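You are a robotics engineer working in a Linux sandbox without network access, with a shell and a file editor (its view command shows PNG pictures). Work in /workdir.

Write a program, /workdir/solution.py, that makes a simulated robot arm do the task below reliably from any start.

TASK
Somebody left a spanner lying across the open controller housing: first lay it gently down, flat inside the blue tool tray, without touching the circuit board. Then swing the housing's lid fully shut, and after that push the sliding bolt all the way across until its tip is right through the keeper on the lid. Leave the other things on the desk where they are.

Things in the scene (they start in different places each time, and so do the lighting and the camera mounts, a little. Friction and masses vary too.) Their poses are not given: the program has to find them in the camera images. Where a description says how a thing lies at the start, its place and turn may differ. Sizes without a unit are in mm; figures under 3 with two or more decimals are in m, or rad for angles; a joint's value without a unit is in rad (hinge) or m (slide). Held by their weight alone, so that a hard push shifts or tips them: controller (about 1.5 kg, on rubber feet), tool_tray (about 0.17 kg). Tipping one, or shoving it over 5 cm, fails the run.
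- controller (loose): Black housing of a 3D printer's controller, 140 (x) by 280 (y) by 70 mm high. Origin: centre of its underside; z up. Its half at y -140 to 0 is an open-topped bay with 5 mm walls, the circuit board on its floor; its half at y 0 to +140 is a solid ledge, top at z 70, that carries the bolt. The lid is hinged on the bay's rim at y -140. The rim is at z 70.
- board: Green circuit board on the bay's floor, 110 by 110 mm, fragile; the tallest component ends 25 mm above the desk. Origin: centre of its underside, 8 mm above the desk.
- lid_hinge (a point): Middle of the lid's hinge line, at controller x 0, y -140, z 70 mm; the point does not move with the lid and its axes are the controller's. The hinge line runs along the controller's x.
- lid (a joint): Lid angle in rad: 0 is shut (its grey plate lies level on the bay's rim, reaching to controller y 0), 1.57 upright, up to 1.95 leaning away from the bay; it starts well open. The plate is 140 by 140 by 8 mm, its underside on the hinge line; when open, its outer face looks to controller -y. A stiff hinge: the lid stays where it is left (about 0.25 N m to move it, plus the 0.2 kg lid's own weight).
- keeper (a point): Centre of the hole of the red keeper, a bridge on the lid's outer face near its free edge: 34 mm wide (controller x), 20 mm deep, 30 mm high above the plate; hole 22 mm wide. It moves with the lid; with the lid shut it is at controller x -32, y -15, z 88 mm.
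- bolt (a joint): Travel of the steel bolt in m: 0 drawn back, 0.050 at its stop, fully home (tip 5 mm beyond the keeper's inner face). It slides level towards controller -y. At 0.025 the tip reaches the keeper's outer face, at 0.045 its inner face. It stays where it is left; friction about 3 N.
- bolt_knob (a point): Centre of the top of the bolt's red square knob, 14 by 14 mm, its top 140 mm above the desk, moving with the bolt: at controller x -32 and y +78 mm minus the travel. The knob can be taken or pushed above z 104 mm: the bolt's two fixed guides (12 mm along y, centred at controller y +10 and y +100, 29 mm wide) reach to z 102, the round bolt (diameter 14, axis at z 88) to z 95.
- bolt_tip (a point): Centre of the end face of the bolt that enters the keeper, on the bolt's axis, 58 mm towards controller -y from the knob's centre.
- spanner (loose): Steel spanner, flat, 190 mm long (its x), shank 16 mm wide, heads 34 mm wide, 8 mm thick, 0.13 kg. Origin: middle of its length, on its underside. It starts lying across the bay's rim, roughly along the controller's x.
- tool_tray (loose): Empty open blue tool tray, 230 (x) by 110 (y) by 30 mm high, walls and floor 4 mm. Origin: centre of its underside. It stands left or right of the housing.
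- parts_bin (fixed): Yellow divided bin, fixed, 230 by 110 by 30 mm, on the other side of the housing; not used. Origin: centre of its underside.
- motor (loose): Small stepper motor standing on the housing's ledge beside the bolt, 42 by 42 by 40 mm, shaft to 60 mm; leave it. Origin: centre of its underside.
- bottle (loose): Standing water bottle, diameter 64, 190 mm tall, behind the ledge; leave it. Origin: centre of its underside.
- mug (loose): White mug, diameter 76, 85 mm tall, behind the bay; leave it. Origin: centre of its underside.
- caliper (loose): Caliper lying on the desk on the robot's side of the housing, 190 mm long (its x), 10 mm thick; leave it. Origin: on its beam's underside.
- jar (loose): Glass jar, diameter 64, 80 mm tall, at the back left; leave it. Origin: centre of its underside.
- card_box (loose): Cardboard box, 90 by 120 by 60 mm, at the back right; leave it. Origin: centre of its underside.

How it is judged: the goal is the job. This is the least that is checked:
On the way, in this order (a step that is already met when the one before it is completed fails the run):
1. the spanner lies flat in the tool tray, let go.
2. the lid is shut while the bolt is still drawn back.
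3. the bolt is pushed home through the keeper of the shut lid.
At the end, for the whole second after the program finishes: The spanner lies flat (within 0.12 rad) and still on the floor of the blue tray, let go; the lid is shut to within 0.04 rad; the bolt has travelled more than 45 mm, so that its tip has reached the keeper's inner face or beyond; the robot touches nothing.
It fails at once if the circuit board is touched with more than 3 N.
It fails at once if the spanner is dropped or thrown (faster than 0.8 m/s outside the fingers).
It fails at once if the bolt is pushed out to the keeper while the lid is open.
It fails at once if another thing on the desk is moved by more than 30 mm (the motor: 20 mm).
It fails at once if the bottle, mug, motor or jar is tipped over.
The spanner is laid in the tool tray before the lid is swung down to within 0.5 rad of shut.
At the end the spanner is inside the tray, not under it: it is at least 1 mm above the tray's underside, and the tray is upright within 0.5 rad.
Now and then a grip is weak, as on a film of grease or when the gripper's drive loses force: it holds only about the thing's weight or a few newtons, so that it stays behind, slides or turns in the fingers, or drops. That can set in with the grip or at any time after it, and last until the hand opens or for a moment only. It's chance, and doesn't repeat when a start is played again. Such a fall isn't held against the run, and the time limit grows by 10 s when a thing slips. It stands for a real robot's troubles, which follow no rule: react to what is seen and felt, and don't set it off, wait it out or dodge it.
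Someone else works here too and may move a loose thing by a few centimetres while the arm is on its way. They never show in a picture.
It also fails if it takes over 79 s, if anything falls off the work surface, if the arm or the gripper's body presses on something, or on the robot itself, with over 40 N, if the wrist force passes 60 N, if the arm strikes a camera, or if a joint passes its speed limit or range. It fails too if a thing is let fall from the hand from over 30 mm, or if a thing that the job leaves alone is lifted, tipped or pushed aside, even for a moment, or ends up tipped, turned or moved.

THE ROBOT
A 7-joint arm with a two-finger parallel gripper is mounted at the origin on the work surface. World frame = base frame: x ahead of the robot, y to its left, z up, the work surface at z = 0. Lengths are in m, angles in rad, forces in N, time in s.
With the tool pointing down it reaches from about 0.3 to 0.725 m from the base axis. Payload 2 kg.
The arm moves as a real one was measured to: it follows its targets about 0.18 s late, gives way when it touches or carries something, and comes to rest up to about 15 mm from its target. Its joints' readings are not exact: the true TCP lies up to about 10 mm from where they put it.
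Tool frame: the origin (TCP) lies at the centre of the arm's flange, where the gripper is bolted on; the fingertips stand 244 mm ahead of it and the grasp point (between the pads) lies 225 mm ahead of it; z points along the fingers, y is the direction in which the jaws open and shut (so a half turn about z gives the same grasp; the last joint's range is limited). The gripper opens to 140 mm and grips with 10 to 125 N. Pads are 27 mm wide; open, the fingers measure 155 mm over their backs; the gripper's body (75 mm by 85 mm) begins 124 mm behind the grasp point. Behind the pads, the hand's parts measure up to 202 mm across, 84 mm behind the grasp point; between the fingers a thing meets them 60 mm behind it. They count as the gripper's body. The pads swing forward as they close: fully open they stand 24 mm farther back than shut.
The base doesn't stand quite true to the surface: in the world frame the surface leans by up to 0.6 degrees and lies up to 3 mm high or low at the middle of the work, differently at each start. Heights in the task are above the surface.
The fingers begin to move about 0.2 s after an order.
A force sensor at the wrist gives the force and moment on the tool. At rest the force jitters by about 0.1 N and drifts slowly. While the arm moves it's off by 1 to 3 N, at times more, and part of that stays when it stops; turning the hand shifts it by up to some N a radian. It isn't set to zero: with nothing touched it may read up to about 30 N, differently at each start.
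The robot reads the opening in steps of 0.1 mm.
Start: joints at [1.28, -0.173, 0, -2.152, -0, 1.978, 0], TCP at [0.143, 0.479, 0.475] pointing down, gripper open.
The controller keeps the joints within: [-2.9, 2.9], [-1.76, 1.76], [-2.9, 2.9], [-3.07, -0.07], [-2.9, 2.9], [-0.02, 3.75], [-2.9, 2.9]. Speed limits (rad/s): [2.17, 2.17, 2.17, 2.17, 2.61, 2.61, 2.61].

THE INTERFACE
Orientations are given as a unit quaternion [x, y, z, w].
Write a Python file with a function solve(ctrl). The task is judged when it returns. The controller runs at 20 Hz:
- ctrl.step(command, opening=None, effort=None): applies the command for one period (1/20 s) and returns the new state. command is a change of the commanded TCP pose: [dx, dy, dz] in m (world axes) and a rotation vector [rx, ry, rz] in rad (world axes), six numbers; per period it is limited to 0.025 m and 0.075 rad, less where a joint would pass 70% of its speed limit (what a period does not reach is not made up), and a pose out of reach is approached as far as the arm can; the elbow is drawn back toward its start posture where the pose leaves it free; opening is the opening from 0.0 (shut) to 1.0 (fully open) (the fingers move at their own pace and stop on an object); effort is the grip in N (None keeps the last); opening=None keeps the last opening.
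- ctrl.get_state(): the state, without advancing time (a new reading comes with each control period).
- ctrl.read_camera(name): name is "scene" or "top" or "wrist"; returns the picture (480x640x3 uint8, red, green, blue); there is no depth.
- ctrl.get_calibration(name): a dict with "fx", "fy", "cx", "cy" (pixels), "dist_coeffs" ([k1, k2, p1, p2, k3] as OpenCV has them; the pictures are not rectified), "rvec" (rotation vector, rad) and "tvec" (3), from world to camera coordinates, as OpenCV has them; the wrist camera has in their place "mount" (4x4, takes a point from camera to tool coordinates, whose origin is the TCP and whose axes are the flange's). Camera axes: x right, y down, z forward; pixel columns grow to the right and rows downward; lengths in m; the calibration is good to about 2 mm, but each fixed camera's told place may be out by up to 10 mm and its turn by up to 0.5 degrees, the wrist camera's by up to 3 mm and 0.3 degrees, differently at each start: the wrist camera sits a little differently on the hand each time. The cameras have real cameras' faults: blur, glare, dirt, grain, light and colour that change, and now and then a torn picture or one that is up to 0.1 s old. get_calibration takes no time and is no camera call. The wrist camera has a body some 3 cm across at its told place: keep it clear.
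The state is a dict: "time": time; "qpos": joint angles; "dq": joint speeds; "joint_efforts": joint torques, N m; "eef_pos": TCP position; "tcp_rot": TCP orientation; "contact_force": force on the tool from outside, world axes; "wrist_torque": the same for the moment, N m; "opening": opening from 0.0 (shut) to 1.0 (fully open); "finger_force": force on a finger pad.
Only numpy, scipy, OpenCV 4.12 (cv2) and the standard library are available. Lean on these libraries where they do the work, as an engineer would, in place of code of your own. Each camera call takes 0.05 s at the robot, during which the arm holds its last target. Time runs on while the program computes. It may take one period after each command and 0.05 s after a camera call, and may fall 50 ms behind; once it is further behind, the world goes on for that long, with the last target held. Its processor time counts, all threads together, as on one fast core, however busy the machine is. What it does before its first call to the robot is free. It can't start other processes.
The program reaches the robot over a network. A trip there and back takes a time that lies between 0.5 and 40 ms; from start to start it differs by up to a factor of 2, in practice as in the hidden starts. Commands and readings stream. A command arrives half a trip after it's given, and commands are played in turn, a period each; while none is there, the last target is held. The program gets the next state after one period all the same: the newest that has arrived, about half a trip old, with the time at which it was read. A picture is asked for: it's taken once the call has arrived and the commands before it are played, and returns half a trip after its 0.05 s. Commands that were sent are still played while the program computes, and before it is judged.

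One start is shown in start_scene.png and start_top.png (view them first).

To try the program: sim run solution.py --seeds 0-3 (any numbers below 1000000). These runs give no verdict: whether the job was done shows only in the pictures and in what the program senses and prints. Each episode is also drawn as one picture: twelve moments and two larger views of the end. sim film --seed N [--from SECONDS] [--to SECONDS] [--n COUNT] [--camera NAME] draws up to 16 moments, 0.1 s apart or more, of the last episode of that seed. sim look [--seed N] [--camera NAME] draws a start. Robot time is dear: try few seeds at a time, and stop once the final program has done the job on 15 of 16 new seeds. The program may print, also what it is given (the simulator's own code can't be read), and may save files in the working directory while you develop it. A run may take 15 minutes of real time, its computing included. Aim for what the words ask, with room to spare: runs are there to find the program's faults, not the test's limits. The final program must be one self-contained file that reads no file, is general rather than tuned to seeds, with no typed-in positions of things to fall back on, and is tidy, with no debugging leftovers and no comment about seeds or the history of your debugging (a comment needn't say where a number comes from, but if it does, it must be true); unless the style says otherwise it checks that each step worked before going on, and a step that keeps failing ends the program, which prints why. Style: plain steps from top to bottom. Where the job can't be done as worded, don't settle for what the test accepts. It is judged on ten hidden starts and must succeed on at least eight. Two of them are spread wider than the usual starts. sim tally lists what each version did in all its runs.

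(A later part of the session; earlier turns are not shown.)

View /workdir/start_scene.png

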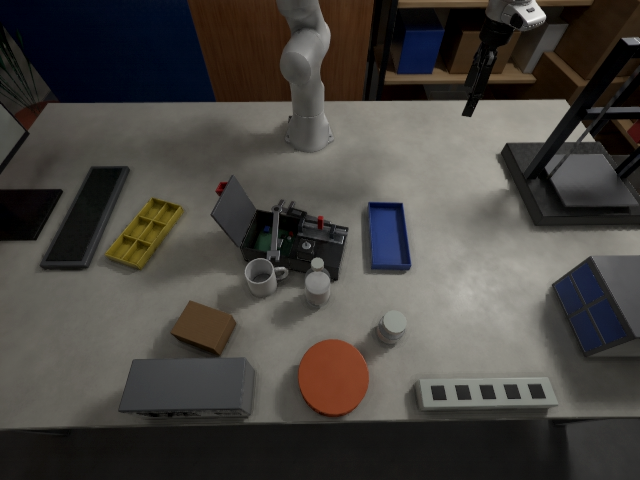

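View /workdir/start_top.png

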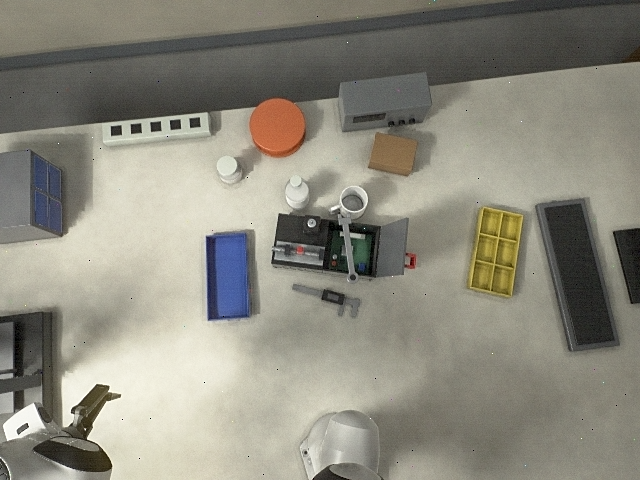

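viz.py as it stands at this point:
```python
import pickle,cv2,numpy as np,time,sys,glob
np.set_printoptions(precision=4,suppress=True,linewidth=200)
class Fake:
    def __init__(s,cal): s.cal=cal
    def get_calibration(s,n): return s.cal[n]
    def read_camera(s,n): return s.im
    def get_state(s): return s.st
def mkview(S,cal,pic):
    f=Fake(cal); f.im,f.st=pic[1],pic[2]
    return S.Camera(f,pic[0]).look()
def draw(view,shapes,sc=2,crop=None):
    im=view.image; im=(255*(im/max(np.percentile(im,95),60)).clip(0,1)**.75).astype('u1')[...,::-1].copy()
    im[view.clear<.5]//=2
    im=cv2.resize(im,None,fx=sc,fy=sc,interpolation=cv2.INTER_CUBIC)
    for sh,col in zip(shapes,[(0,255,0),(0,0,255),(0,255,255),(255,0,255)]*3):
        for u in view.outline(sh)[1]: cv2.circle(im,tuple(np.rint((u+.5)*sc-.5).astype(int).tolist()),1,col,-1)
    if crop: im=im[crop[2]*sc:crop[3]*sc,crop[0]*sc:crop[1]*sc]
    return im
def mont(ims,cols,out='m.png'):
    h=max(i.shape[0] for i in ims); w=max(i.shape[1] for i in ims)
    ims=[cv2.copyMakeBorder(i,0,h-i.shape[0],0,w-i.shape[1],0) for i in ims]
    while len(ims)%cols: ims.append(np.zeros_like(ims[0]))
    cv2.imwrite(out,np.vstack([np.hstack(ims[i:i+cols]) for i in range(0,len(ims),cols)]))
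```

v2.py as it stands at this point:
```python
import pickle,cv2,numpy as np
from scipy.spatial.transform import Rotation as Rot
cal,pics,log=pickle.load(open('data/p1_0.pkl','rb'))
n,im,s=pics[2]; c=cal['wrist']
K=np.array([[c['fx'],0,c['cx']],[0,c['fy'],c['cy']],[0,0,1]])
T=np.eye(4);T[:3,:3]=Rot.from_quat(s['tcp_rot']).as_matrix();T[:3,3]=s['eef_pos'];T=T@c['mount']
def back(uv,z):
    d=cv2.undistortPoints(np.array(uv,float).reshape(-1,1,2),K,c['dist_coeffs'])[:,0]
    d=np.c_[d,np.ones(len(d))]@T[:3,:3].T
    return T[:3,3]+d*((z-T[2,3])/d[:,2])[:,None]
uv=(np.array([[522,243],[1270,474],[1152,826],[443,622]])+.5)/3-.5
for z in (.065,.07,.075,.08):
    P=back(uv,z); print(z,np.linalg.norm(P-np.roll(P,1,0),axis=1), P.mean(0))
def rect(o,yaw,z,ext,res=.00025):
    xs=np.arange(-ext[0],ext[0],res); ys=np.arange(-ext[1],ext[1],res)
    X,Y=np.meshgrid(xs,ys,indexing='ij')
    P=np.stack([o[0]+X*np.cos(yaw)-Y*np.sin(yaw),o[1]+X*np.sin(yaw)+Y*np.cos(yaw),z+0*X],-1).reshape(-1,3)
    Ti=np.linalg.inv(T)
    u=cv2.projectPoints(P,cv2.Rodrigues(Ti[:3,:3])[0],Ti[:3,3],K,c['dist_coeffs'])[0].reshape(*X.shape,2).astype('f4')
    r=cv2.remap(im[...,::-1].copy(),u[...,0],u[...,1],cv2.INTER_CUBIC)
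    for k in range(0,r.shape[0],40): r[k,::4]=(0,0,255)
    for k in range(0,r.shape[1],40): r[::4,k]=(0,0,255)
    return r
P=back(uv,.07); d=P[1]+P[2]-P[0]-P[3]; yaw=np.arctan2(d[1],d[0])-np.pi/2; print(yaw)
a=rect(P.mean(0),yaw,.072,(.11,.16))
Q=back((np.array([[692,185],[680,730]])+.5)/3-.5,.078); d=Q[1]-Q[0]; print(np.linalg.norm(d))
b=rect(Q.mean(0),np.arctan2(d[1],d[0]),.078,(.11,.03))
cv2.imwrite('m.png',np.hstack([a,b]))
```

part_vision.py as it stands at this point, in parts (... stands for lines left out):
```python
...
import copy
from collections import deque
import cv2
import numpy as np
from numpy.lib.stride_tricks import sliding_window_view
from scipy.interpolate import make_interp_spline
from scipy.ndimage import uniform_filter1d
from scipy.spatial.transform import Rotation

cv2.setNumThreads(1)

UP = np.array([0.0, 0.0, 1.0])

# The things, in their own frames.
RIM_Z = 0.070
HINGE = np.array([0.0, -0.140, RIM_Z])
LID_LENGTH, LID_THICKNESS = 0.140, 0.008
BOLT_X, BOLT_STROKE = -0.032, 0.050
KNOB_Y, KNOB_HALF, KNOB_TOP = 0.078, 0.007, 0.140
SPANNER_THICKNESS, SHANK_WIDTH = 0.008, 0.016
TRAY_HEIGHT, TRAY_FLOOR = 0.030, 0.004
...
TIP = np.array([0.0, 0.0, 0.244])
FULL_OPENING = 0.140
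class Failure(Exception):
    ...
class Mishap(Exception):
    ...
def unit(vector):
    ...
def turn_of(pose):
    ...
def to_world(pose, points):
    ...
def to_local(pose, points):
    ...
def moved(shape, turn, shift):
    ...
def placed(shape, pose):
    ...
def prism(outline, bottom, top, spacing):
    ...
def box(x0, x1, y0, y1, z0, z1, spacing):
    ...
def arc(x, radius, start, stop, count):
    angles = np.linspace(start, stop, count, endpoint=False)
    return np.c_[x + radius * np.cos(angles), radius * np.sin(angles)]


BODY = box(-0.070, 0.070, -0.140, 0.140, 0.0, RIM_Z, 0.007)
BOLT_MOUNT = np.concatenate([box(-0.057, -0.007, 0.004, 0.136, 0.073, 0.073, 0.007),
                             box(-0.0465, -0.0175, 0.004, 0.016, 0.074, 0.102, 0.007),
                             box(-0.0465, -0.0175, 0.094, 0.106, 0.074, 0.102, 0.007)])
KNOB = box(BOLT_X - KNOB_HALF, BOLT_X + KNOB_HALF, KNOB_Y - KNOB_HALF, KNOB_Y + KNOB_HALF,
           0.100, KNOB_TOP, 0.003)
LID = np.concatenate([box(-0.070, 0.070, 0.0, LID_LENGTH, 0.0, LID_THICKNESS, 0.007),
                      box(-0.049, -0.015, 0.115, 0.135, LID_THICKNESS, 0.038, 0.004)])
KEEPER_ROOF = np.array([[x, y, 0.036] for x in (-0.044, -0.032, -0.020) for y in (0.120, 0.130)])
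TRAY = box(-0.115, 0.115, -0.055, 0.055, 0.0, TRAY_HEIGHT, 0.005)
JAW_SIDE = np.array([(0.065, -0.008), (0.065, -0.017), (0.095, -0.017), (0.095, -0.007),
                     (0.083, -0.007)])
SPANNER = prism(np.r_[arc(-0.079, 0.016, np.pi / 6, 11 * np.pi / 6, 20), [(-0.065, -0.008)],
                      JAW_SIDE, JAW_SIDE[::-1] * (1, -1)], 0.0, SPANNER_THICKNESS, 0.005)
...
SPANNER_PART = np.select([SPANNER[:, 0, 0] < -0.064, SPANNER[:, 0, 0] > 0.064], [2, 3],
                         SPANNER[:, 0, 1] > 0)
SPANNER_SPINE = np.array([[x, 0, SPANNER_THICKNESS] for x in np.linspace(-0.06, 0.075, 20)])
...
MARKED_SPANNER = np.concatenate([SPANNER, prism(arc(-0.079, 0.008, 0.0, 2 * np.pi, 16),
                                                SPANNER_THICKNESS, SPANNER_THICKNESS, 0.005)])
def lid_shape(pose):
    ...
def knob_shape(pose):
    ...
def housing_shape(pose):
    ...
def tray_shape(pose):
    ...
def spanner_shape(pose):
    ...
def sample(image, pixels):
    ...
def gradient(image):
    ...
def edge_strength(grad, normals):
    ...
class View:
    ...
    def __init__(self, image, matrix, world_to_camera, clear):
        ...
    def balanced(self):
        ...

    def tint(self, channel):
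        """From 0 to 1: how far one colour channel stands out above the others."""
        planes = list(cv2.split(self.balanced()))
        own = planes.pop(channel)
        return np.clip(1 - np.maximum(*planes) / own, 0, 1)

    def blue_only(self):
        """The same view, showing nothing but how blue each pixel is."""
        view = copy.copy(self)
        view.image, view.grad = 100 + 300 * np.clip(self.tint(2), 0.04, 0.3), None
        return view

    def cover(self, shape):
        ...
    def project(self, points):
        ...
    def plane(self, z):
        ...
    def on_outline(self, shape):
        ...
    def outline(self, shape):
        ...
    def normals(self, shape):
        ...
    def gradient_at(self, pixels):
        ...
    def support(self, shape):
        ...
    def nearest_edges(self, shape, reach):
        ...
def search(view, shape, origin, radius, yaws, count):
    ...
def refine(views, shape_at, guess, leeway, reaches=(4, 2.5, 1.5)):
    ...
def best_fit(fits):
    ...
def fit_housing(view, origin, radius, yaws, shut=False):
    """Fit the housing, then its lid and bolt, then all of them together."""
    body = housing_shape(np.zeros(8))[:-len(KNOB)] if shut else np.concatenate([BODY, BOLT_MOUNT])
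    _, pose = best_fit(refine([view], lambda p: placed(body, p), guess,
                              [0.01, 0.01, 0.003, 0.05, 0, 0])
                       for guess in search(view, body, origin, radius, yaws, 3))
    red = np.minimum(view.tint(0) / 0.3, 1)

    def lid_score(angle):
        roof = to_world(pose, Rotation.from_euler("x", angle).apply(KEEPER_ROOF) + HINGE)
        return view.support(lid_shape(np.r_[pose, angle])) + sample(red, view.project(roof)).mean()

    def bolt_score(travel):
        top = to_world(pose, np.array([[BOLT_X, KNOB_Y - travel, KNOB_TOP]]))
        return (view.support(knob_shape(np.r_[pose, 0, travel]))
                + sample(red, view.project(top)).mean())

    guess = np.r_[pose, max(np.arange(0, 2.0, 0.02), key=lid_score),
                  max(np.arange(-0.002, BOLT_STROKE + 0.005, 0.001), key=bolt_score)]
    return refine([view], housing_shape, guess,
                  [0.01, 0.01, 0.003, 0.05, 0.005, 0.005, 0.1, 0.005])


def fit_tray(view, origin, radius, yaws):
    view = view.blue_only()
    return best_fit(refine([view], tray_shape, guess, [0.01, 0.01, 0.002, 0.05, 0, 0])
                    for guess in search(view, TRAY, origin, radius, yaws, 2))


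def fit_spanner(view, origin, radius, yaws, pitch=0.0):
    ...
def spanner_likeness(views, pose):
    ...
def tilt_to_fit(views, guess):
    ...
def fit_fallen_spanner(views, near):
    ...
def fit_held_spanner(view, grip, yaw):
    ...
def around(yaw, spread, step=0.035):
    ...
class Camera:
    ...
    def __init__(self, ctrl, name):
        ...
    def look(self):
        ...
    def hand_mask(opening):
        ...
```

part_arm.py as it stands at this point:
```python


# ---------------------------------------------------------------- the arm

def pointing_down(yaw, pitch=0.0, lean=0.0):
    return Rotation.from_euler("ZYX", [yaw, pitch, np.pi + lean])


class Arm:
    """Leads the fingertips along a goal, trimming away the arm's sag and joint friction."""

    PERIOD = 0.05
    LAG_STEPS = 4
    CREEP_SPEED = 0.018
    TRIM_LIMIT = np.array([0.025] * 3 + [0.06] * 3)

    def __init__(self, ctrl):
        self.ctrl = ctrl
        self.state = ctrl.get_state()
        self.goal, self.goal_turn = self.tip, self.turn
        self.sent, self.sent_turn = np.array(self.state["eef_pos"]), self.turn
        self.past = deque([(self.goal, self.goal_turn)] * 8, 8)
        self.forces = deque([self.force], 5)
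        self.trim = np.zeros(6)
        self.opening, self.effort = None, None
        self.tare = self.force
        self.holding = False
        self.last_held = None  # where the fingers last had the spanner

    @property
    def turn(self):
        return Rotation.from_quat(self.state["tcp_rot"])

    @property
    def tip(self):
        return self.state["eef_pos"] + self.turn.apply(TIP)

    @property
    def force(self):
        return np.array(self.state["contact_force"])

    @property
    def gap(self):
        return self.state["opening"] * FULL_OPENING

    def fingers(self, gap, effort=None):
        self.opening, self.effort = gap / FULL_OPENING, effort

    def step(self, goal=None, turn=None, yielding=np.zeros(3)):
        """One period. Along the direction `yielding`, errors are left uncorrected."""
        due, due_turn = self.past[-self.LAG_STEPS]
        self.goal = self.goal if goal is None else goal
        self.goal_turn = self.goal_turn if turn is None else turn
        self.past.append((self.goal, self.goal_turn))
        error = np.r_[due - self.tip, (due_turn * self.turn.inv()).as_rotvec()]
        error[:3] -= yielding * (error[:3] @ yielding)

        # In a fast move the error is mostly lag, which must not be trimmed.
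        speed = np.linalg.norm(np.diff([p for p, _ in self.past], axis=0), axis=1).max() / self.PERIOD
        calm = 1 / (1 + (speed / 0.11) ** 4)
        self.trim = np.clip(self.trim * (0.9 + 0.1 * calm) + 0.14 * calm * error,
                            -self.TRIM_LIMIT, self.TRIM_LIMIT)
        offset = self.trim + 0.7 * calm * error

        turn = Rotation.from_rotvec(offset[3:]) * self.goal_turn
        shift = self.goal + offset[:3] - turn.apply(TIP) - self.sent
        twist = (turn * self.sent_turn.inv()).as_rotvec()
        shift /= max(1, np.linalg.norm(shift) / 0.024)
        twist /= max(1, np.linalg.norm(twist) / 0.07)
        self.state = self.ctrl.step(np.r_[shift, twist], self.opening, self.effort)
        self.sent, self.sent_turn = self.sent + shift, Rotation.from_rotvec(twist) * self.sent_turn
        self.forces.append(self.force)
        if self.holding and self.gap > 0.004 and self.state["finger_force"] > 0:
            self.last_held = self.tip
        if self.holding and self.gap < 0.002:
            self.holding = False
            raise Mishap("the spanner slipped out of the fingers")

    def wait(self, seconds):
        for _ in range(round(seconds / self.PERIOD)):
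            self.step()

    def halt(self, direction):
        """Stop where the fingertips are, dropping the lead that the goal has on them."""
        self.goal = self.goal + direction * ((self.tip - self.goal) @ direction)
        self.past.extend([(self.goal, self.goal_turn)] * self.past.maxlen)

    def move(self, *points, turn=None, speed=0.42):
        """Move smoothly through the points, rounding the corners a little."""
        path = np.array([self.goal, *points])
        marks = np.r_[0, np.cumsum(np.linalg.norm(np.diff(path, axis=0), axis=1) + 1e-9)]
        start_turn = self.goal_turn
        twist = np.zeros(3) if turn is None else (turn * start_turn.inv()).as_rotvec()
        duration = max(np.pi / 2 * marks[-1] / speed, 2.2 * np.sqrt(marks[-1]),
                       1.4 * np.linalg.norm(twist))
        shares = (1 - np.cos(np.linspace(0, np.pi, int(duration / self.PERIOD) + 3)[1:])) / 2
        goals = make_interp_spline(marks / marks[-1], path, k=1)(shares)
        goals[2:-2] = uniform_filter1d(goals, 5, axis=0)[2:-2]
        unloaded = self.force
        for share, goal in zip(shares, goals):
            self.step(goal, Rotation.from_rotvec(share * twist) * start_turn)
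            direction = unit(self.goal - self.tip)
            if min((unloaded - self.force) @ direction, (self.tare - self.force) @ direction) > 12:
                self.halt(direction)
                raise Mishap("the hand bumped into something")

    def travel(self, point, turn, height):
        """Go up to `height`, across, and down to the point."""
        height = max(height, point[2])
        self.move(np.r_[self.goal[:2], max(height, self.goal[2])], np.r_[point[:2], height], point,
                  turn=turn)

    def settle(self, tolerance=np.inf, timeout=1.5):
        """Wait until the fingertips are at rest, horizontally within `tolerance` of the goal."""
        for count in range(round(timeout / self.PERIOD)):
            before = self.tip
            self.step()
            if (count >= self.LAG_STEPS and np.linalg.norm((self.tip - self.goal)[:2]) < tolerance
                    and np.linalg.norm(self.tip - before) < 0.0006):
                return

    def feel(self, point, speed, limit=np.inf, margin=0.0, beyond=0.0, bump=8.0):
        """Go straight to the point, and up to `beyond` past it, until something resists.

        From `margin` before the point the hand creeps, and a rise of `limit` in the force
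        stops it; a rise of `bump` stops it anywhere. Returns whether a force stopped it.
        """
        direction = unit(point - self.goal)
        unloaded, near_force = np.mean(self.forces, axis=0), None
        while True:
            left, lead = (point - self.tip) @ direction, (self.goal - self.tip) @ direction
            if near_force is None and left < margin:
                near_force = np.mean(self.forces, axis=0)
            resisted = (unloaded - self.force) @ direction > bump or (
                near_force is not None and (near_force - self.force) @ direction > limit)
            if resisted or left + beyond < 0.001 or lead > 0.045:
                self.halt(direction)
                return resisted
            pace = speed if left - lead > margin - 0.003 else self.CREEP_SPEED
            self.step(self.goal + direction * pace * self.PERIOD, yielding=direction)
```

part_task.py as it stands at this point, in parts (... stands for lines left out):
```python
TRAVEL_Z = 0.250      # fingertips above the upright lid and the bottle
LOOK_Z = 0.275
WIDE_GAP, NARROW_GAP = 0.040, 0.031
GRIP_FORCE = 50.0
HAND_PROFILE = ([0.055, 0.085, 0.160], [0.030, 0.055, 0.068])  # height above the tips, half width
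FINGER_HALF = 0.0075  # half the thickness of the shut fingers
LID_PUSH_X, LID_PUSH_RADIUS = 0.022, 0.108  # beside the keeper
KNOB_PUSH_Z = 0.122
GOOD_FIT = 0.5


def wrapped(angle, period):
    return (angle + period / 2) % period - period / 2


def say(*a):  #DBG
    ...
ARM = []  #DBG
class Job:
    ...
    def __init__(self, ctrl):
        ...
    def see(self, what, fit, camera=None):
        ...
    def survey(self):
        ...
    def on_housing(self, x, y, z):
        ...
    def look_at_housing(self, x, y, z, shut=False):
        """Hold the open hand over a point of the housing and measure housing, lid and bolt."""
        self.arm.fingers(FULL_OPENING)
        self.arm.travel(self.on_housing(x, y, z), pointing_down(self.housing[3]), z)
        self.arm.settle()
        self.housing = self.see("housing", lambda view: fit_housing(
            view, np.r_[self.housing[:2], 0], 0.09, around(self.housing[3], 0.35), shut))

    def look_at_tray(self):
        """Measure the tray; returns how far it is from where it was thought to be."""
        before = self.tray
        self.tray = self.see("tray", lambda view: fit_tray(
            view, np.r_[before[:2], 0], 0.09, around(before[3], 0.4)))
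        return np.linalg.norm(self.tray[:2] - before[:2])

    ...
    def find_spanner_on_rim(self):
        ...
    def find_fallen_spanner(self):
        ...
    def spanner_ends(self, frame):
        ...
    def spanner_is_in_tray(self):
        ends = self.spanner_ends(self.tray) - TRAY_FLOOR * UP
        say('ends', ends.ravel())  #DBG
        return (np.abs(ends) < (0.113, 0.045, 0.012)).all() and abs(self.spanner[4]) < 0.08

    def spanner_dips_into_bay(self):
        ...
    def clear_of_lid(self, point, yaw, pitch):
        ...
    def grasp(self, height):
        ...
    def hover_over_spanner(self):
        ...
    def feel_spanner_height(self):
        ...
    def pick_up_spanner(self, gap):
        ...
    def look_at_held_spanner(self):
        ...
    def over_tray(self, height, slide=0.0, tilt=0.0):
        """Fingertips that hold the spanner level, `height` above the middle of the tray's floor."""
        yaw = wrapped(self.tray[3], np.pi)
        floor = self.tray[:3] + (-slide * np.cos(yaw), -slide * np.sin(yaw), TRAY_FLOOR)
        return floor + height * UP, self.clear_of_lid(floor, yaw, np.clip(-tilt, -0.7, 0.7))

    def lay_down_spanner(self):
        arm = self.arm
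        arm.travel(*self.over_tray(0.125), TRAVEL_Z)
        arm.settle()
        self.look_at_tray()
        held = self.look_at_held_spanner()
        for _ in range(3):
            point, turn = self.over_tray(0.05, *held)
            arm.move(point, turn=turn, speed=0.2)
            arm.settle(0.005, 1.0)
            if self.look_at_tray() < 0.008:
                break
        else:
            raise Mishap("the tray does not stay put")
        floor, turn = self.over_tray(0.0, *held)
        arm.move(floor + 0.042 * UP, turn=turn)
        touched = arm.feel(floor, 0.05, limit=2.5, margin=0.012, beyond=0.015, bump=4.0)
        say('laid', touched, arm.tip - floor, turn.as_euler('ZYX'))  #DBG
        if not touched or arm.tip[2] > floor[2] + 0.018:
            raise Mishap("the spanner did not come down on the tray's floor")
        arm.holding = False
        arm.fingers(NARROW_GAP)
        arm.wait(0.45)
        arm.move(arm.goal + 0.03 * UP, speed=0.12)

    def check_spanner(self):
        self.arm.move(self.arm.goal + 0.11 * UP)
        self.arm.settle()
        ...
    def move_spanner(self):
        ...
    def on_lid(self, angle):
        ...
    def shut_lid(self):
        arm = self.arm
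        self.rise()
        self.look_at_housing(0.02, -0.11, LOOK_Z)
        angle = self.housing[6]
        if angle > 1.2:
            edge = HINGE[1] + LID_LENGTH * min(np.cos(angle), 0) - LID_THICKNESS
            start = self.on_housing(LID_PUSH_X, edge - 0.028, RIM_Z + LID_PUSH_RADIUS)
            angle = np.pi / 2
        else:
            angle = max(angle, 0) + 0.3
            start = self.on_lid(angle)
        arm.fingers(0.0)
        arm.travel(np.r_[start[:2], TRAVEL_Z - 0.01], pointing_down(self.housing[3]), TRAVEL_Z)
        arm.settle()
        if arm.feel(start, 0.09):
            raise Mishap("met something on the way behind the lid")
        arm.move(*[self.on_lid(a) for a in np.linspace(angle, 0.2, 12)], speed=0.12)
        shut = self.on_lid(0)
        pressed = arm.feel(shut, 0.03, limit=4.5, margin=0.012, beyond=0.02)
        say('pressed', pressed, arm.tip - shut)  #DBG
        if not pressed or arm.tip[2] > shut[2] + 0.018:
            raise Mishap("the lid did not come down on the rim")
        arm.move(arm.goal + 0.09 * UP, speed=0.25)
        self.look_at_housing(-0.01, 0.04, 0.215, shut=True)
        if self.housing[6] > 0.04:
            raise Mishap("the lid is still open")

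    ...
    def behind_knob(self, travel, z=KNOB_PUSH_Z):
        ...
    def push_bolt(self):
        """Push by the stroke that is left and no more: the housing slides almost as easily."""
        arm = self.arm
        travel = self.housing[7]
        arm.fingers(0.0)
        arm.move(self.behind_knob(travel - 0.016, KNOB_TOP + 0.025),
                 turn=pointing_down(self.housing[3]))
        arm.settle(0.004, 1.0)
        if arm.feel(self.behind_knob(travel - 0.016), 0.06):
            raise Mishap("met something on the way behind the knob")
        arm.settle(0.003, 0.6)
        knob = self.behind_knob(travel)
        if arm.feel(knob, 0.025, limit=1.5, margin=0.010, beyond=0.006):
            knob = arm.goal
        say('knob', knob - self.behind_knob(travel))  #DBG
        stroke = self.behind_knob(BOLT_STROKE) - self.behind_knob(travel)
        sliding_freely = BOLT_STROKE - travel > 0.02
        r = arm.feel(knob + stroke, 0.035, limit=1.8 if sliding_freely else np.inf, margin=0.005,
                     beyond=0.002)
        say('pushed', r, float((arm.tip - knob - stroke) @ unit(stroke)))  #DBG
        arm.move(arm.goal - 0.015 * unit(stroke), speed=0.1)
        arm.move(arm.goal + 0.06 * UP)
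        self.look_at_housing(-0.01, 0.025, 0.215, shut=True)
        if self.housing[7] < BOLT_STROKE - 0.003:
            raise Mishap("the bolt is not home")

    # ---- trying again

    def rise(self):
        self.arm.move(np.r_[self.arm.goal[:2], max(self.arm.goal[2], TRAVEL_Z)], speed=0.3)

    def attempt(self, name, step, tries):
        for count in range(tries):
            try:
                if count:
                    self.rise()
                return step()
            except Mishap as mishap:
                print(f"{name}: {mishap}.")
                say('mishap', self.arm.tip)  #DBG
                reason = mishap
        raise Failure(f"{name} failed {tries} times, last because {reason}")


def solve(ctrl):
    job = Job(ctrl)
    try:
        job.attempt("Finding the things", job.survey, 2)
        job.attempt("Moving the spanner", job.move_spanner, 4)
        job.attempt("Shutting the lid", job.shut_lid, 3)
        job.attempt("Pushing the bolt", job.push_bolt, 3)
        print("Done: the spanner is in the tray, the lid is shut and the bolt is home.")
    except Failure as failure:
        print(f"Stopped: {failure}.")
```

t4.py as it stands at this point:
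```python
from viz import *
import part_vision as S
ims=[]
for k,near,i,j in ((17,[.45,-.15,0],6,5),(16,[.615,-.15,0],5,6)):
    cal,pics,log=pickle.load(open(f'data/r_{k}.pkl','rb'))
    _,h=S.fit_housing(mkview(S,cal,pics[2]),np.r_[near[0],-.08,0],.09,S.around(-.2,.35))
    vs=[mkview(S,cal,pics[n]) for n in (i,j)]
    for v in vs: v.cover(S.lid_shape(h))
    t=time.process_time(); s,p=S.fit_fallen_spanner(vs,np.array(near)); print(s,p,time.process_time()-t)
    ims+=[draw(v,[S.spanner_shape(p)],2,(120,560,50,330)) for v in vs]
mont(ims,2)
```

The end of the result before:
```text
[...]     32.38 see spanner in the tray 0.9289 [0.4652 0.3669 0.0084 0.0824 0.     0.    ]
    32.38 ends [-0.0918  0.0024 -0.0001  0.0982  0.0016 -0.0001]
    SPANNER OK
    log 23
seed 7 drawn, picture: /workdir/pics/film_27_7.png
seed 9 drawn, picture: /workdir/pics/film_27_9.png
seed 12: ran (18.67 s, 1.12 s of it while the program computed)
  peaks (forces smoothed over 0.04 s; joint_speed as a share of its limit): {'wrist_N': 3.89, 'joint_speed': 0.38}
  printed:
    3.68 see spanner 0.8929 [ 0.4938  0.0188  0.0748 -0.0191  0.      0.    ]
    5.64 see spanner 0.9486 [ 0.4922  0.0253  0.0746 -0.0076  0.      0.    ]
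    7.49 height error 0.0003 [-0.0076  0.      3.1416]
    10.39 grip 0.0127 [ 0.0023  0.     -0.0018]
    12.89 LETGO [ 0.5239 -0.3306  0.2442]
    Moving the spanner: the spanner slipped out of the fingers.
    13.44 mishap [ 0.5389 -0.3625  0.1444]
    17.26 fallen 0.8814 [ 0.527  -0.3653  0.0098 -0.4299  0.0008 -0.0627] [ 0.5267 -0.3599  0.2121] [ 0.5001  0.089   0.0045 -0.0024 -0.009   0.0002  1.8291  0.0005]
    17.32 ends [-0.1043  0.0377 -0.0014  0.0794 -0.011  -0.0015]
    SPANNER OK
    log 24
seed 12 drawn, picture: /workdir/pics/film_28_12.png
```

```bash
cd /workdir; mkdir -p looks; for s in $(seq 20 79); do f=$(sim look --seed $s --camera top | awk '{print $2}'); mv $f looks/$s.png; done
cat > t5.py <<'E'
from viz import *
import part_vision as S
cal,pics,log=pickle.load(open('data/p1_0.pkl','rb'))
ims=[]
for s in range(20,80):
    im=cv2.imread(f'looks/{s}.png'); v=mkview(S,cal,('top',im[...,::-1].copy(),None))
    a,h=S.fit_housing(v,np.array([.52,0,0]),.33,S.around(0,2,.05))
    f=[S.fit_tray(v,np.array([.5,y,0]),.3,S.around(0,1.57,.06)) for y in(-.33,.33)]; b,t=S.best_fit(f)
    st=S.to_world(h,np.array([.022,-.22,0]))
    room=np.linalg.norm(S.lid_shape(h)[:,0,:2]-t[:2],axis=1).min()
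    print(s,'%.2f'%a,h[[0,1,3,6]].round(2),'%.2f %.2f'%(b,min(x[0] for x in f)),t[[0,1,3]].round(2),'rlid %.2f rtray %.2f room %.2f'%(np.hypot(*st[:2]),np.hypot(*t[:2]),room))
    c=im[70:400,110:570].copy(); cv2.putText(c,str(s),(5,30),0,1,(0,0,255),2); ims.append(cv2.resize(c,None,fx=.55,fy=.55,interpolation=cv2.INTER_AREA))
mont(ims,8)
E
python3 t5.py
```

View /workdir/m.png

```text
20 0.65 [ 0.58 -0.02  0.09  1.83] 0.91 0.16 [0.41 0.32 0.17] rlid 0.67 rtray 0.52 room 0.50
21 0.70 [ 0.57 -0.03 -0.01  1.76] 0.87 0.04 [ 0.39  0.47 -0.01] rlid 0.64 rtray 0.60 room 0.65
22 0.65 [ 0.54 -0.02  0.11  1.91] 0.91 0.05 [0.51 0.3  0.05] rlid 0.63 rtray 0.59 room 0.47
23 0.66 [0.57 0.01 0.08 1.7 ] 0.81 0.07 [0.46 0.48 0.1 ] rlid 0.64 rtray 0.66 room 0.61
24 0.66 [ 0.53 -0.11  0.09  1.66] 0.84 0.22 [ 0.4  -0.34 -0.22] rlid 0.66 rtray 0.52 room 0.10
25 0.61 [0.52 0.05 0.29 1.69] 0.86 0.11 [ 0.48  0.42 -0.14] rlid 0.62 rtray 0.64 room 0.51
26 0.67 [ 0.49  0.05 -0.01  1.74] 0.90 0.20 [ 0.41 -0.49 -0.01] rlid 0.54 rtray 0.64 room 0.34
27 0.67 [0.6  0.04 0.23 1.7 ] 0.92 0.05 [0.53 0.32 0.12] rlid 0.69 rtray 0.62 room 0.42
28 0.70 [ 0.52  0.11 -0.13  1.89] 0.90 0.21 [ 0.37 -0.35  0.07] rlid 0.53 rtray 0.51 room 0.26
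29 0.68 [ 0.58 -0.01 -0.01  1.82] 0.91 0.04 [0.56 0.29 0.08] rlid 0.64 rtray 0.62 room 0.43
30 0.66 [0.5  0.06 0.34 1.79] 0.91 0.21 [ 0.51 -0.28 -0.18] rlid 0.61 rtray 0.58 room 0.13
31 0.62 [0.55 0.04 0.14 1.62] 0.88 0.16 [ 0.58 -0.38 -0.05] rlid 0.63 rtray 0.69 room 0.24
32 0.58 [ 0.54 -0.08  0.28  1.67] 0.81 0.05 [ 0.47  0.37 -0.09] rlid 0.68 rtray 0.60 room 0.60
33 0.70 [ 0.51 -0.05 -0.5   1.84] 0.91 0.22 [ 0.42 -0.49 -0.05] rlid 0.50 rtray 0.65 room 0.25
34 0.67 [ 0.45  0.06 -0.01  1.8 ] 0.90 0.17 [0.46 0.31 0.17] rlid 0.50 rtray 0.55 room 0.39
35 0.67 [0.51 0.07 0.45 1.69] 0.91 0.05 [0.42 0.32 0.12] rlid 0.64 rtray 0.53 room 0.40
36 0.69 [ 0.51 -0.08 -0.36  1.86] 0.90 0.18 [ 0.41 -0.4  -0.03] rlid 0.54 rtray 0.57 room 0.12
37 0.69 [0.51 0.06 0.25 1.75] 0.92 0.21 [ 0.53 -0.4  -0.17] rlid 0.60 rtray 0.66 room 0.26
38 0.67 [ 0.58 -0.11 -0.35  1.67] 0.90 0.19 [ 0.43 -0.5   0.13] rlid 0.62 rtray 0.66 room 0.23
39 0.62 [ 0.47  0.05 -0.03  1.86] 0.87 0.03 [ 0.57  0.36 -0.04] rlid 0.51 rtray 0.68 room 0.46
40 0.66 [ 0.59 -0.   -0.67  1.74] 0.89 0.18 [ 0.44  0.3  -0.1 ] rlid 0.51 rtray 0.54 room 0.37
41 0.67 [ 0.52 -0.1   0.55  1.81] 0.91 0.20 [ 0.4  -0.43 -0.05] rlid 0.71 rtray 0.58 room 0.20
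42 0.71 [ 0.54  0.08 -0.12  1.76] 0.91 0.15 [ 0.53 -0.3  -0.  ] rlid 0.55 rtray 0.61 room 0.19
43 0.71 [ 0.5  -0.06 -0.19  1.76] 0.73 0.21 [ 0.48 -0.32 -0.07] rlid 0.56 rtray 0.57 room 0.07
44 0.63 [0.6  0.04 0.18 1.76] 0.90 0.18 [ 0.42 -0.29 -0.13] rlid 0.68 rtray 0.51 room 0.20
45 0.66 [ 0.56 -0.12  0.1   1.74] 0.90 0.08 [ 0.44  0.41 -0.22] rlid 0.69 rtray 0.60 room 0.68
46 0.71 [ 0.51 -0.04 -0.23  1.86] 0.87 0.19 [ 0.56 -0.33  0.09] rlid 0.55 rtray 0.65 room 0.10
47 0.68 [ 0.56  0.06 -0.25  1.66] 0.91 0.20 [ 0.52 -0.38  0.13] rlid 0.55 rtray 0.64 room 0.26
48 0.63 [0.55 0.09 0.66 1.92] 0.91 0.14 [ 0.6   0.38 -0.09] rlid 0.70 rtray 0.71 room 0.36
49 0.73 [ 0.51 -0.02 -0.34  1.79] 0.91 0.19 [ 0.47 -0.5   0.11] rlid 0.52 rtray 0.68 room 0.29
50 0.65 [0.54 0.   0.52 1.75] 0.91 0.21 [ 0.47 -0.44 -0.01] rlid 0.69 rtray 0.64 room 0.27
51 0.66 [ 0.54 -0.14 -0.73  1.7 ] 0.90 0.19 [0.42 0.37 0.2 ] rlid 0.52 rtray 0.56 room 0.57
52 0.70 [ 0.54 -0.04 -0.58  1.76] 0.91 0.20 [ 0.58 -0.34 -0.12] rlid 0.50 rtray 0.67 room 0.14
53 0.64 [ 0.54 -0.01  0.76  1.89] 0.86 0.11 [0.4  0.41 0.07] rlid 0.73 rtray 0.58 room 0.56
54 0.70 [ 0.58 -0.1  -0.34  1.87] 0.92 0.03 [ 0.6   0.42 -0.15] rlid 0.62 rtray 0.74 room 0.65
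55 0.61 [ 0.53 -0.05 -0.37  1.87] 0.91 0.03 [0.63 0.31 0.14] rlid 0.54 rtray 0.70 room 0.51
56 0.64 [ 0.53 -0.11  0.18  1.74] 0.89 0.19 [ 0.5  -0.44 -0.06] rlid 0.67 rtray 0.67 room 0.13
57 0.66 [0.49 0.08 0.39 1.88] 0.91 0.06 [ 0.5   0.35 -0.01] rlid 0.60 rtray 0.61 room 0.38
58 0.59 [ 0.57  0.04 -0.02  1.86] 0.89 0.10 [ 0.48  0.32 -0.32] rlid 0.62 rtray 0.57 room 0.42
59 0.68 [ 0.5  -0.02  0.2   1.77] 0.90 0.16 [ 0.61 -0.38  0.16] rlid 0.61 rtray 0.72 room 0.18
60 0.66 [ 0.61 -0.01  0.11  1.86] 0.91 0.18 [ 0.38 -0.46  0.14] rlid 0.70 rtray 0.60 room 0.31
61 0.70 [ 0.59 -0.07  0.12  1.86] 0.92 0.03 [0.6  0.33 0.15] rlid 0.70 rtray 0.69 room 0.53
62 0.66 [ 0.54 -0.02 -0.22  1.68] 0.92 0.04 [0.61 0.34 0.14] rlid 0.56 rtray 0.70 room 0.50
63 0.70 [ 0.55 -0.09  0.4   1.74] 0.87 0.22 [ 0.52 -0.4   0.09] rlid 0.71 rtray 0.66 room 0.12
64 0.66 [0.45 0.1  0.27 1.66] 0.90 0.05 [0.43 0.4  0.02] rlid 0.54 rtray 0.58 room 0.43
65 0.69 [0.48 0.1  0.08 1.73] 0.85 0.10 [ 0.5   0.44 -0.23] rlid 0.54 rtray 0.66 room 0.48
66 0.64 [ 0.49 -0.09 -0.05  1.69] 0.92 0.04 [ 0.56  0.43 -0.1 ] rlid 0.58 rtray 0.70 room 0.65
67 0.63 [0.51 0.11 0.65 1.68] 0.88 0.23 [ 0.4  -0.36 -0.1 ] rlid 0.66 rtray 0.54 room 0.34
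68 0.71 [ 0.48 -0.12 -0.67  1.74] 0.78 0.22 [ 0.35 -0.37 -0.02] rlid 0.47 rtray 0.50 room 0.10
69 0.69 [ 0.53 -0.06 -0.6   1.63] 0.88 0.09 [ 0.44  0.42 -0.17] rlid 0.49 rtray 0.61 room 0.56
70 0.62 [0.53 0.01 0.65 1.83] 0.92 0.21 [ 0.48 -0.41 -0.24] rlid 0.70 rtray 0.63 room 0.26
71 0.69 [ 0.52 -0.   -0.09  1.87] 0.92 0.10 [ 0.57  0.32 -0.01] rlid 0.57 rtray 0.65 room 0.47
72 0.68 [0.51 0.1  0.07 1.71] 0.85 0.05 [0.56 0.38 0.11] rlid 0.56 rtray 0.67 room 0.42
73 0.68 [0.57 0.07 0.15 1.71] 0.91 0.21 [ 0.38 -0.43 -0.27] rlid 0.64 rtray 0.57 room 0.34
74 0.67 [ 0.56 -0.01  0.05  1.85] 0.90 0.14 [0.51 0.49 0.06] rlid 0.63 rtray 0.70 room 0.64
75 0.59 [0.55 0.01 0.55 1.65] 0.91 0.20 [ 0.55 -0.46  0.17] rlid 0.71 rtray 0.72 room 0.29
76 0.59 [ 0.67 -0.06 -0.29  1.9 ] 0.88 0.10 [0.6  0.29 0.17] rlid 0.68 rtray 0.67 room 0.47
77 0.67 [ 0.61 -0.03  0.09  1.84] 0.92 0.21 [ 0.53 -0.45 -0.24] rlid 0.70 rtray 0.69 room 0.21
78 0.74 [ 0.54 -0.13 -0.73  1.86] 0.91 0.20 [ 0.52 -0.45  0.04] rlid 0.51 rtray 0.69 room 0.14
79 0.71 [ 0.54 -0.14 -0.54  1.77] 0.91 0.21 [ 0.42 -0.5  -0.09] rlid 0.56 rtray 0.65 room 0.19
```

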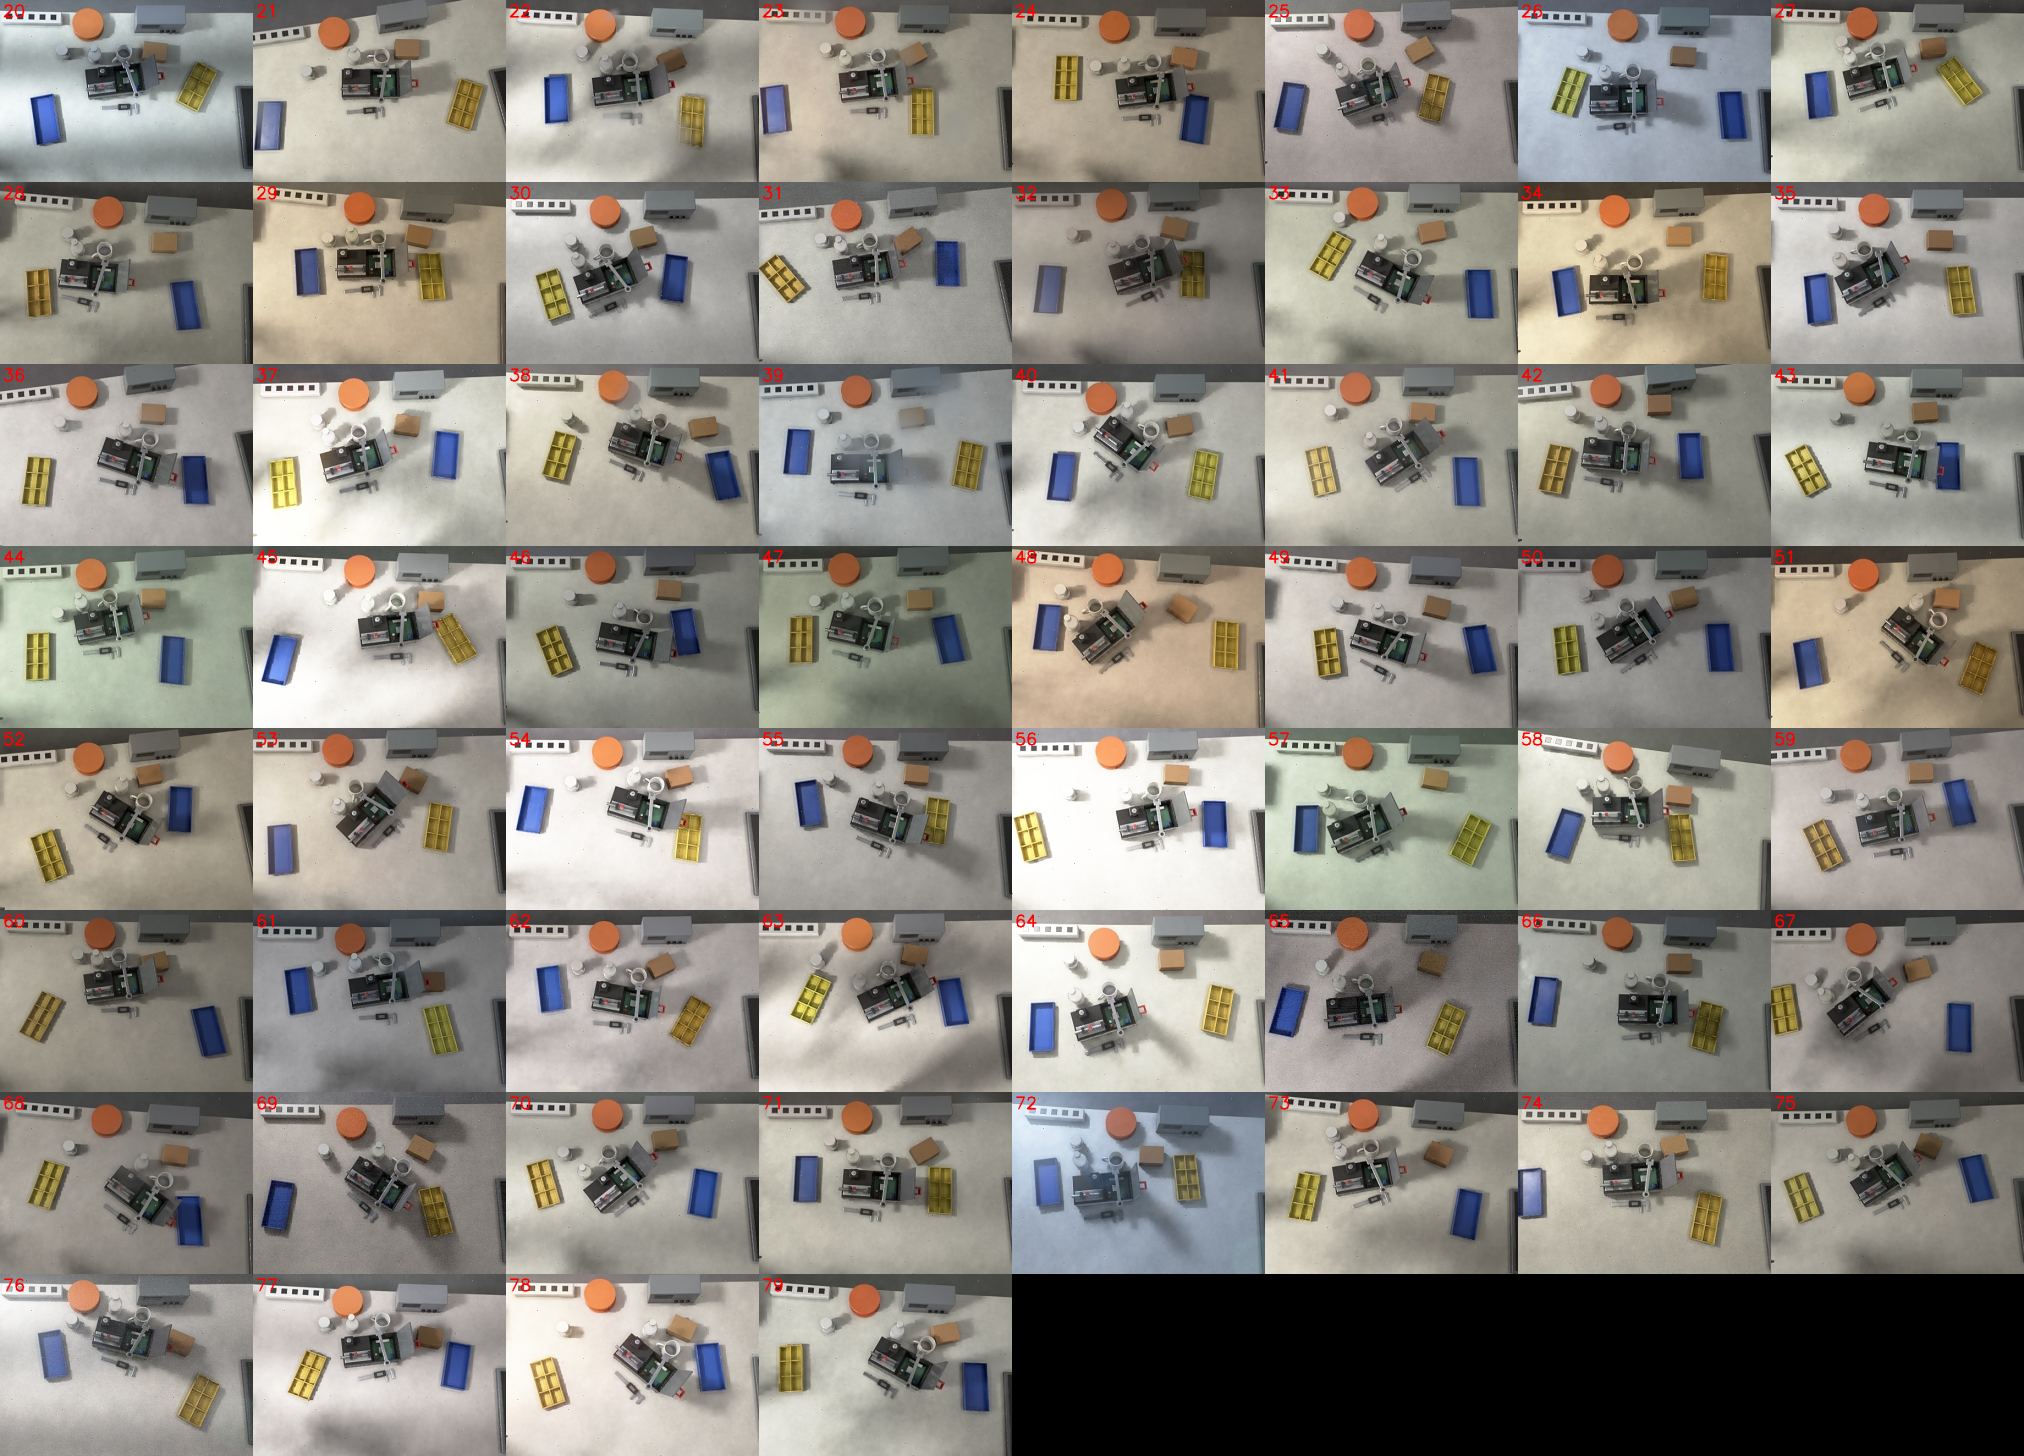

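```bash
cd /workdir; python3 - <<'E'
s=open('part_vision.py').read()
a=s.index('    def blue_only'); b=s.index('    def cover')
s=s[:a]+'''    def only(self, channel):
        """The same view, showing nothing but how much each pixel has of one colour."""
        view = copy.copy(self)
        view.image, view.grad = 100 + 300 * np.clip(self.tint(channel), 0.04, 0.3), None
        return view

'''+s[b:]
s=s.replace("view = view.blue_only()","view = view.only(BLUE)").replace("view.tint(0)","view.tint(RED)")
s=s.replace("UP = np.array([0.0, 0.0, 1.0])\n","UP = np.array([0.0, 0.0, 1.0])\nRED, BLUE = 0, 2\n")
a=s.index('    red = np.minimum'); b=s.index('    guess = np.r_[pose, max(')
s=s[:a]+'''    redness, red_view = np.minimum(view.tint(RED) / 0.3, 1), view.only(RED)

    def lid_score(angle):
        roof = to_world(pose, Rotation.from_euler("x", angle).apply(KEEPER_ROOF) + HINGE)
        return (view.support(lid_shape(np.r_[pose, angle]))
                + sample(redness, view.project(roof)).mean())

    def bolt_score(travel):
        knob = knob_shape(np.r_[pose, 0, travel])
        top = to_world(pose, KNOB_FACE - (0, travel, 0))
        return (view.support(knob) + red_view.support(knob)
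                + 2 * sample(redness, view.project(top)).mean())

'''+s[b:]
s=s.replace('''LID = np.concatenate(''','''KNOB_FACE = np.array([[BOLT_X, KNOB_Y + y, KNOB_TOP] for y in np.linspace(-0.006, 0.006, 7)])
LID = np.concatenate(''')
open('part_vision.py','w').write(s)

s=open('part_arm.py').read()
s=s.replace('''class Arm:''','''def stretch(tip, turn):
    """Distance from the shoulder to the wrist's centre."""
    joint = tip - turn.apply(TIP + 0.107 * UP)
    return np.hypot(np.hypot(*joint[:2]) - 0.088, joint[2] - 0.333)


def within_reach(tip, turn):
    """The turn, tipped outward as far as it takes to keep the elbow bent."""
    excess = max(stretch(tip, turn) - LONGEST_STRETCH, 0)
    return Rotation.from_rotvec(unit(np.cross(tip, UP)) * excess / 0.36) * turn


def elbow_angle(tip, turn):
    upper, fore, span = 0.327, 0.393, min(stretch(tip, turn), LONGEST_STRETCH)
    return np.arccos((span ** 2 - upper ** 2 - fore ** 2) / (2 * upper * fore))


class Arm:''')
s=s.replace('''# ---------------------------------------------------------------- the arm
''','''# ---------------------------------------------------------------- the arm

LONGEST_STRETCH = 0.675

''')
s=s.replace("    TRIM_LIMIT = np.array([0.025] * 3 + [0.06] * 3)\n","    FRICTION_BAND = np.array([0.018] * 3 + [0.04] * 3)\n")
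a=s.index('        self.past.append((self.goal, self.goal_turn))'); b=s.index('        shift /= max(1')
s=s[:a]+'''        turn = within_reach(self.goal, self.goal_turn)
        self.past.append((self.goal, turn))
        error = np.r_[due - self.tip, (due_turn * self.turn.inv()).as_rotvec()]
        error[:3] -= yielding * (error[:3] @ yielding)

        # In a fast move the error is mostly lag, and against a load it is give: neither is trimmed.
        speed = np.linalg.norm(np.diff([p for p, _ in self.past], axis=0), axis=1).max() / self.PERIOD
        calm = 1 / (1 + (speed / 0.11) ** 4)
        if np.linalg.norm(self.force - self.tare) < 12:
            self.trim = self.trim * (0.9 + 0.1 * calm) + 0.14 * calm * error
        # Trim beyond what friction explains stands for commands that the controller cut short.
        lost = self.trim - np.clip(self.trim, -self.FRICTION_BAND, self.FRICTION_BAND)
        self.trim -= lost
        self.sent -= lost[:3]
        self.sent_turn = Rotation.from_rotvec(-lost[3:]) * self.sent_turn

        offset = self.trim + 0.7 * calm * error
        turn = Rotation.from_rotvec(offset[3:]) * turn
        shift = self.goal + offset[:3] - turn.apply(TIP) - self.sent
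        twist = (turn * self.sent_turn.inv()).as_rotvec()
'''+s[b:]
s=s.replace("self.past.extend([(self.goal, self.goal_turn)] * self.past.maxlen)","self.past.extend([(self.goal, self.past[-1][1])] * self.past.maxlen)")
a=s.index('        goals = make_interp_spline'); b=s.index('            direction = unit(self.goal - self.tip)')
s=s[:a]+'''        line = make_interp_spline(marks / marks[-1], path, k=1)

        # Slow down where the elbow would have to unfold too fast.
        elbow = [elbow_angle(goal, start_turn) for goal in line(shares)]
        ticks = np.r_[0, np.cumsum(np.maximum(np.abs(np.diff(elbow)) / (1.1 * self.PERIOD), 1))]
        shares = np.interp(np.linspace(0, ticks[-1], round(ticks[-1]) + 1), ticks, shares)

        goals = line(shares)
        goals[2:-2] = uniform_filter1d(goals, 5, axis=0)[2:-2]
        unloaded = self.force
        for share, goal in zip(shares, goals):
            self.step(goal, Rotation.from_rotvec(share * twist) * start_turn)
'''+s[b:]
open('part_arm.py','w').write(s)

s=open('part_task.py').read()
s=s.replace('''        return floor + height * UP, self.clear_of_lid(floor, yaw, np.clip(-tilt, -0.7, 0.7))''','''        return (floor - height * self.clear_of_lid(floor, yaw, 0).apply(UP),
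                self.clear_of_lid(floor, yaw, np.clip(-tilt, -0.7, 0.7)))''')
s=s.replace('''        floor, turn = self.over_tray(0.0, *held)
        arm.move(floor + 0.042 * UP, turn=turn)
''','''        point, turn = self.over_tray(0.04, *held)
        arm.move(point, turn=turn)
        floor, _ = self.over_tray(0.0, *held)
''')
s=s.replace('''        arm.move(arm.goal + 0.03 * UP, speed=0.12)

    def check_spanner(self):
        self.arm.move(self.arm.goal + 0.11 * UP)
''','''        arm.move(point, speed=0.12)

    def check_spanner(self):
        self.arm.move(self.over_tray(0.14)[0])
''')
s=s.replace("(0.113, 0.045, 0.012)","(0.115, 0.050, 0.013)")
s=s.replace('''        self.look_at_housing(-0.01, 0.04, 0.215, shut=True)
''','''        self.look_at_bolt()
''')
s=s.replace('''        self.look_at_housing(-0.01, 0.025, 0.215, shut=True)
''','''        self.look_at_bolt()
''')
s=s.replace('''    def look_at_tray(self):''','''    def look_at_bolt(self):
        self.look_at_housing(-0.01, 0.03, 0.215, shut=True)

    def look_at_tray(self):''')
s=s.replace('''        travel = self.housing[7]
        arm.fingers(0.0)''','''        travel = self.housing[7]
        if travel > BOLT_HOME:
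            return
        arm.fingers(0.0)''')
s=s.replace("if self.housing[7] < BOLT_STROKE - 0.003:","if self.housing[7] < BOLT_HOME:")
s=s.replace("GOOD_FIT = 0.5","BOLT_HOME = BOLT_STROKE - 0.003\nGOOD_FIT = 0.5")
s=s.replace('''    def attempt(self, name, step, tries):
        for count in range(tries):
            try:
                if count:
                    self.rise()
''','''    def attempt(self, name, step, tries, look_again=lambda: None):
        """Do a step; after a mishap, draw the hand up and try afresh."""
        for count in range(tries):
            try:
                if count:
                    self.rise()
                    look_again()
''')
s=s.replace('job.push_bolt, 3)','job.push_bolt, 3, job.look_at_bolt)')
open('part_task.py','w').write(s)
E
cat > t6.py <<'E'
from viz import *
import part_vision as S
from scipy.spatial.transform import Rotation as Rot
for k in map(int,sys.argv[1:]):
    cal,pics,log=pickle.load(open(f'data/r_{k}.pkl','rb'))
    s,h=S.fit_housing(mkview(S,cal,pics[0]),np.array([.52,0,0]),.33,S.around(0,2,.05)); out=[]
    for p in pics[2:]:
        if p[0]=='wrist' and p[2]['opening']>.95:
            v=mkview(S,cal,p); s,h=S.fit_housing(v,np.r_[h[:2],0],.09,S.around(h[3],.35),p[2]['eef_pos'][2]<.49)
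            out.append('%.2f lid %.3f bolt %.1f'%(s,h[6],h[7]*1e3))
    print(k,' | '.join(out))
E
python3 t6.py 6 7 8 9 10 11 12 13 14 15
```

```text
6 0.75 lid 1.638 bolt 1.2 | 0.75 lid 1.637 bolt 1.3 | 0.79 lid 1.636 bolt 0.8 | 0.72 lid -0.020 bolt 1.0 | 0.75 lid -0.015 bolt 48.3 | 0.79 lid -0.004 bolt 49.4 | 0.75 lid 0.004 bolt 49.0
7 0.81 lid 1.698 bolt 4.9 | 0.81 lid 1.699 bolt 4.9 | 0.82 lid 1.701 bolt 5.2 | 0.80 lid -0.003 bolt 5.9 | 0.80 lid -0.008 bolt 48.3
8 0.80 lid 1.819 bolt 6.9 | 0.80 lid 1.818 bolt 6.7 | 0.81 lid 1.812 bolt 9.5 | 0.79 lid -0.015 bolt 8.0 | 0.82 lid -0.015 bolt 48.2
9 0.80 lid 1.709 bolt 11.5 | 0.79 lid 1.710 bolt 11.4 | 0.85 lid 1.711 bolt 11.8 | 0.77 lid -0.016 bolt 12.5 | 0.79 lid -0.012 bolt 48.7
10 0.78 lid 1.851 bolt -0.2 | 0.79 lid 1.854 bolt 0.0 | 0.83 lid 1.850 bolt 0.2 | 0.80 lid 0.003 bolt 0.5 | 0.85 lid 0.003 bolt 49.2
11 0.73 lid 1.868 bolt 4.3 | 0.74 lid 1.868 bolt 4.4 | 0.79 lid 1.867 bolt 5.1 | 0.70 lid -0.016 bolt 6.1 | 0.75 lid -0.007 bolt 48.8
12 0.75 lid 1.890 bolt 10.2 | 0.75 lid 1.838 bolt 9.6 | 0.83 lid 1.886 bolt 10.5 | 0.80 lid -0.010 bolt 11.4 | 0.82 lid 0.009 bolt 49.0
13 0.79 lid 1.776 bolt 8.5 | 0.77 lid 1.774 bolt 9.2 | 0.83 lid 1.779 bolt 9.3 | 0.79 lid -0.010 bolt 9.9 | 0.82 lid 0.005 bolt 49.2
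14 0.70 lid 1.834 bolt 5.8 | 0.70 lid 1.832 bolt 5.3 | 0.78 lid 1.825 bolt 6.7 | 0.66 lid -0.012 bolt 6.7 | 0.76 lid -0.000 bolt 48.6
15 0.78 lid 1.835 bolt 0.3 | 0.77 lid 1.845 bolt 4.4 | 0.81 lid 1.841 bolt 4.6 | 0.78 lid 0.001 bolt 4.5 | 0.79 lid 0.005 bolt 49.2
```

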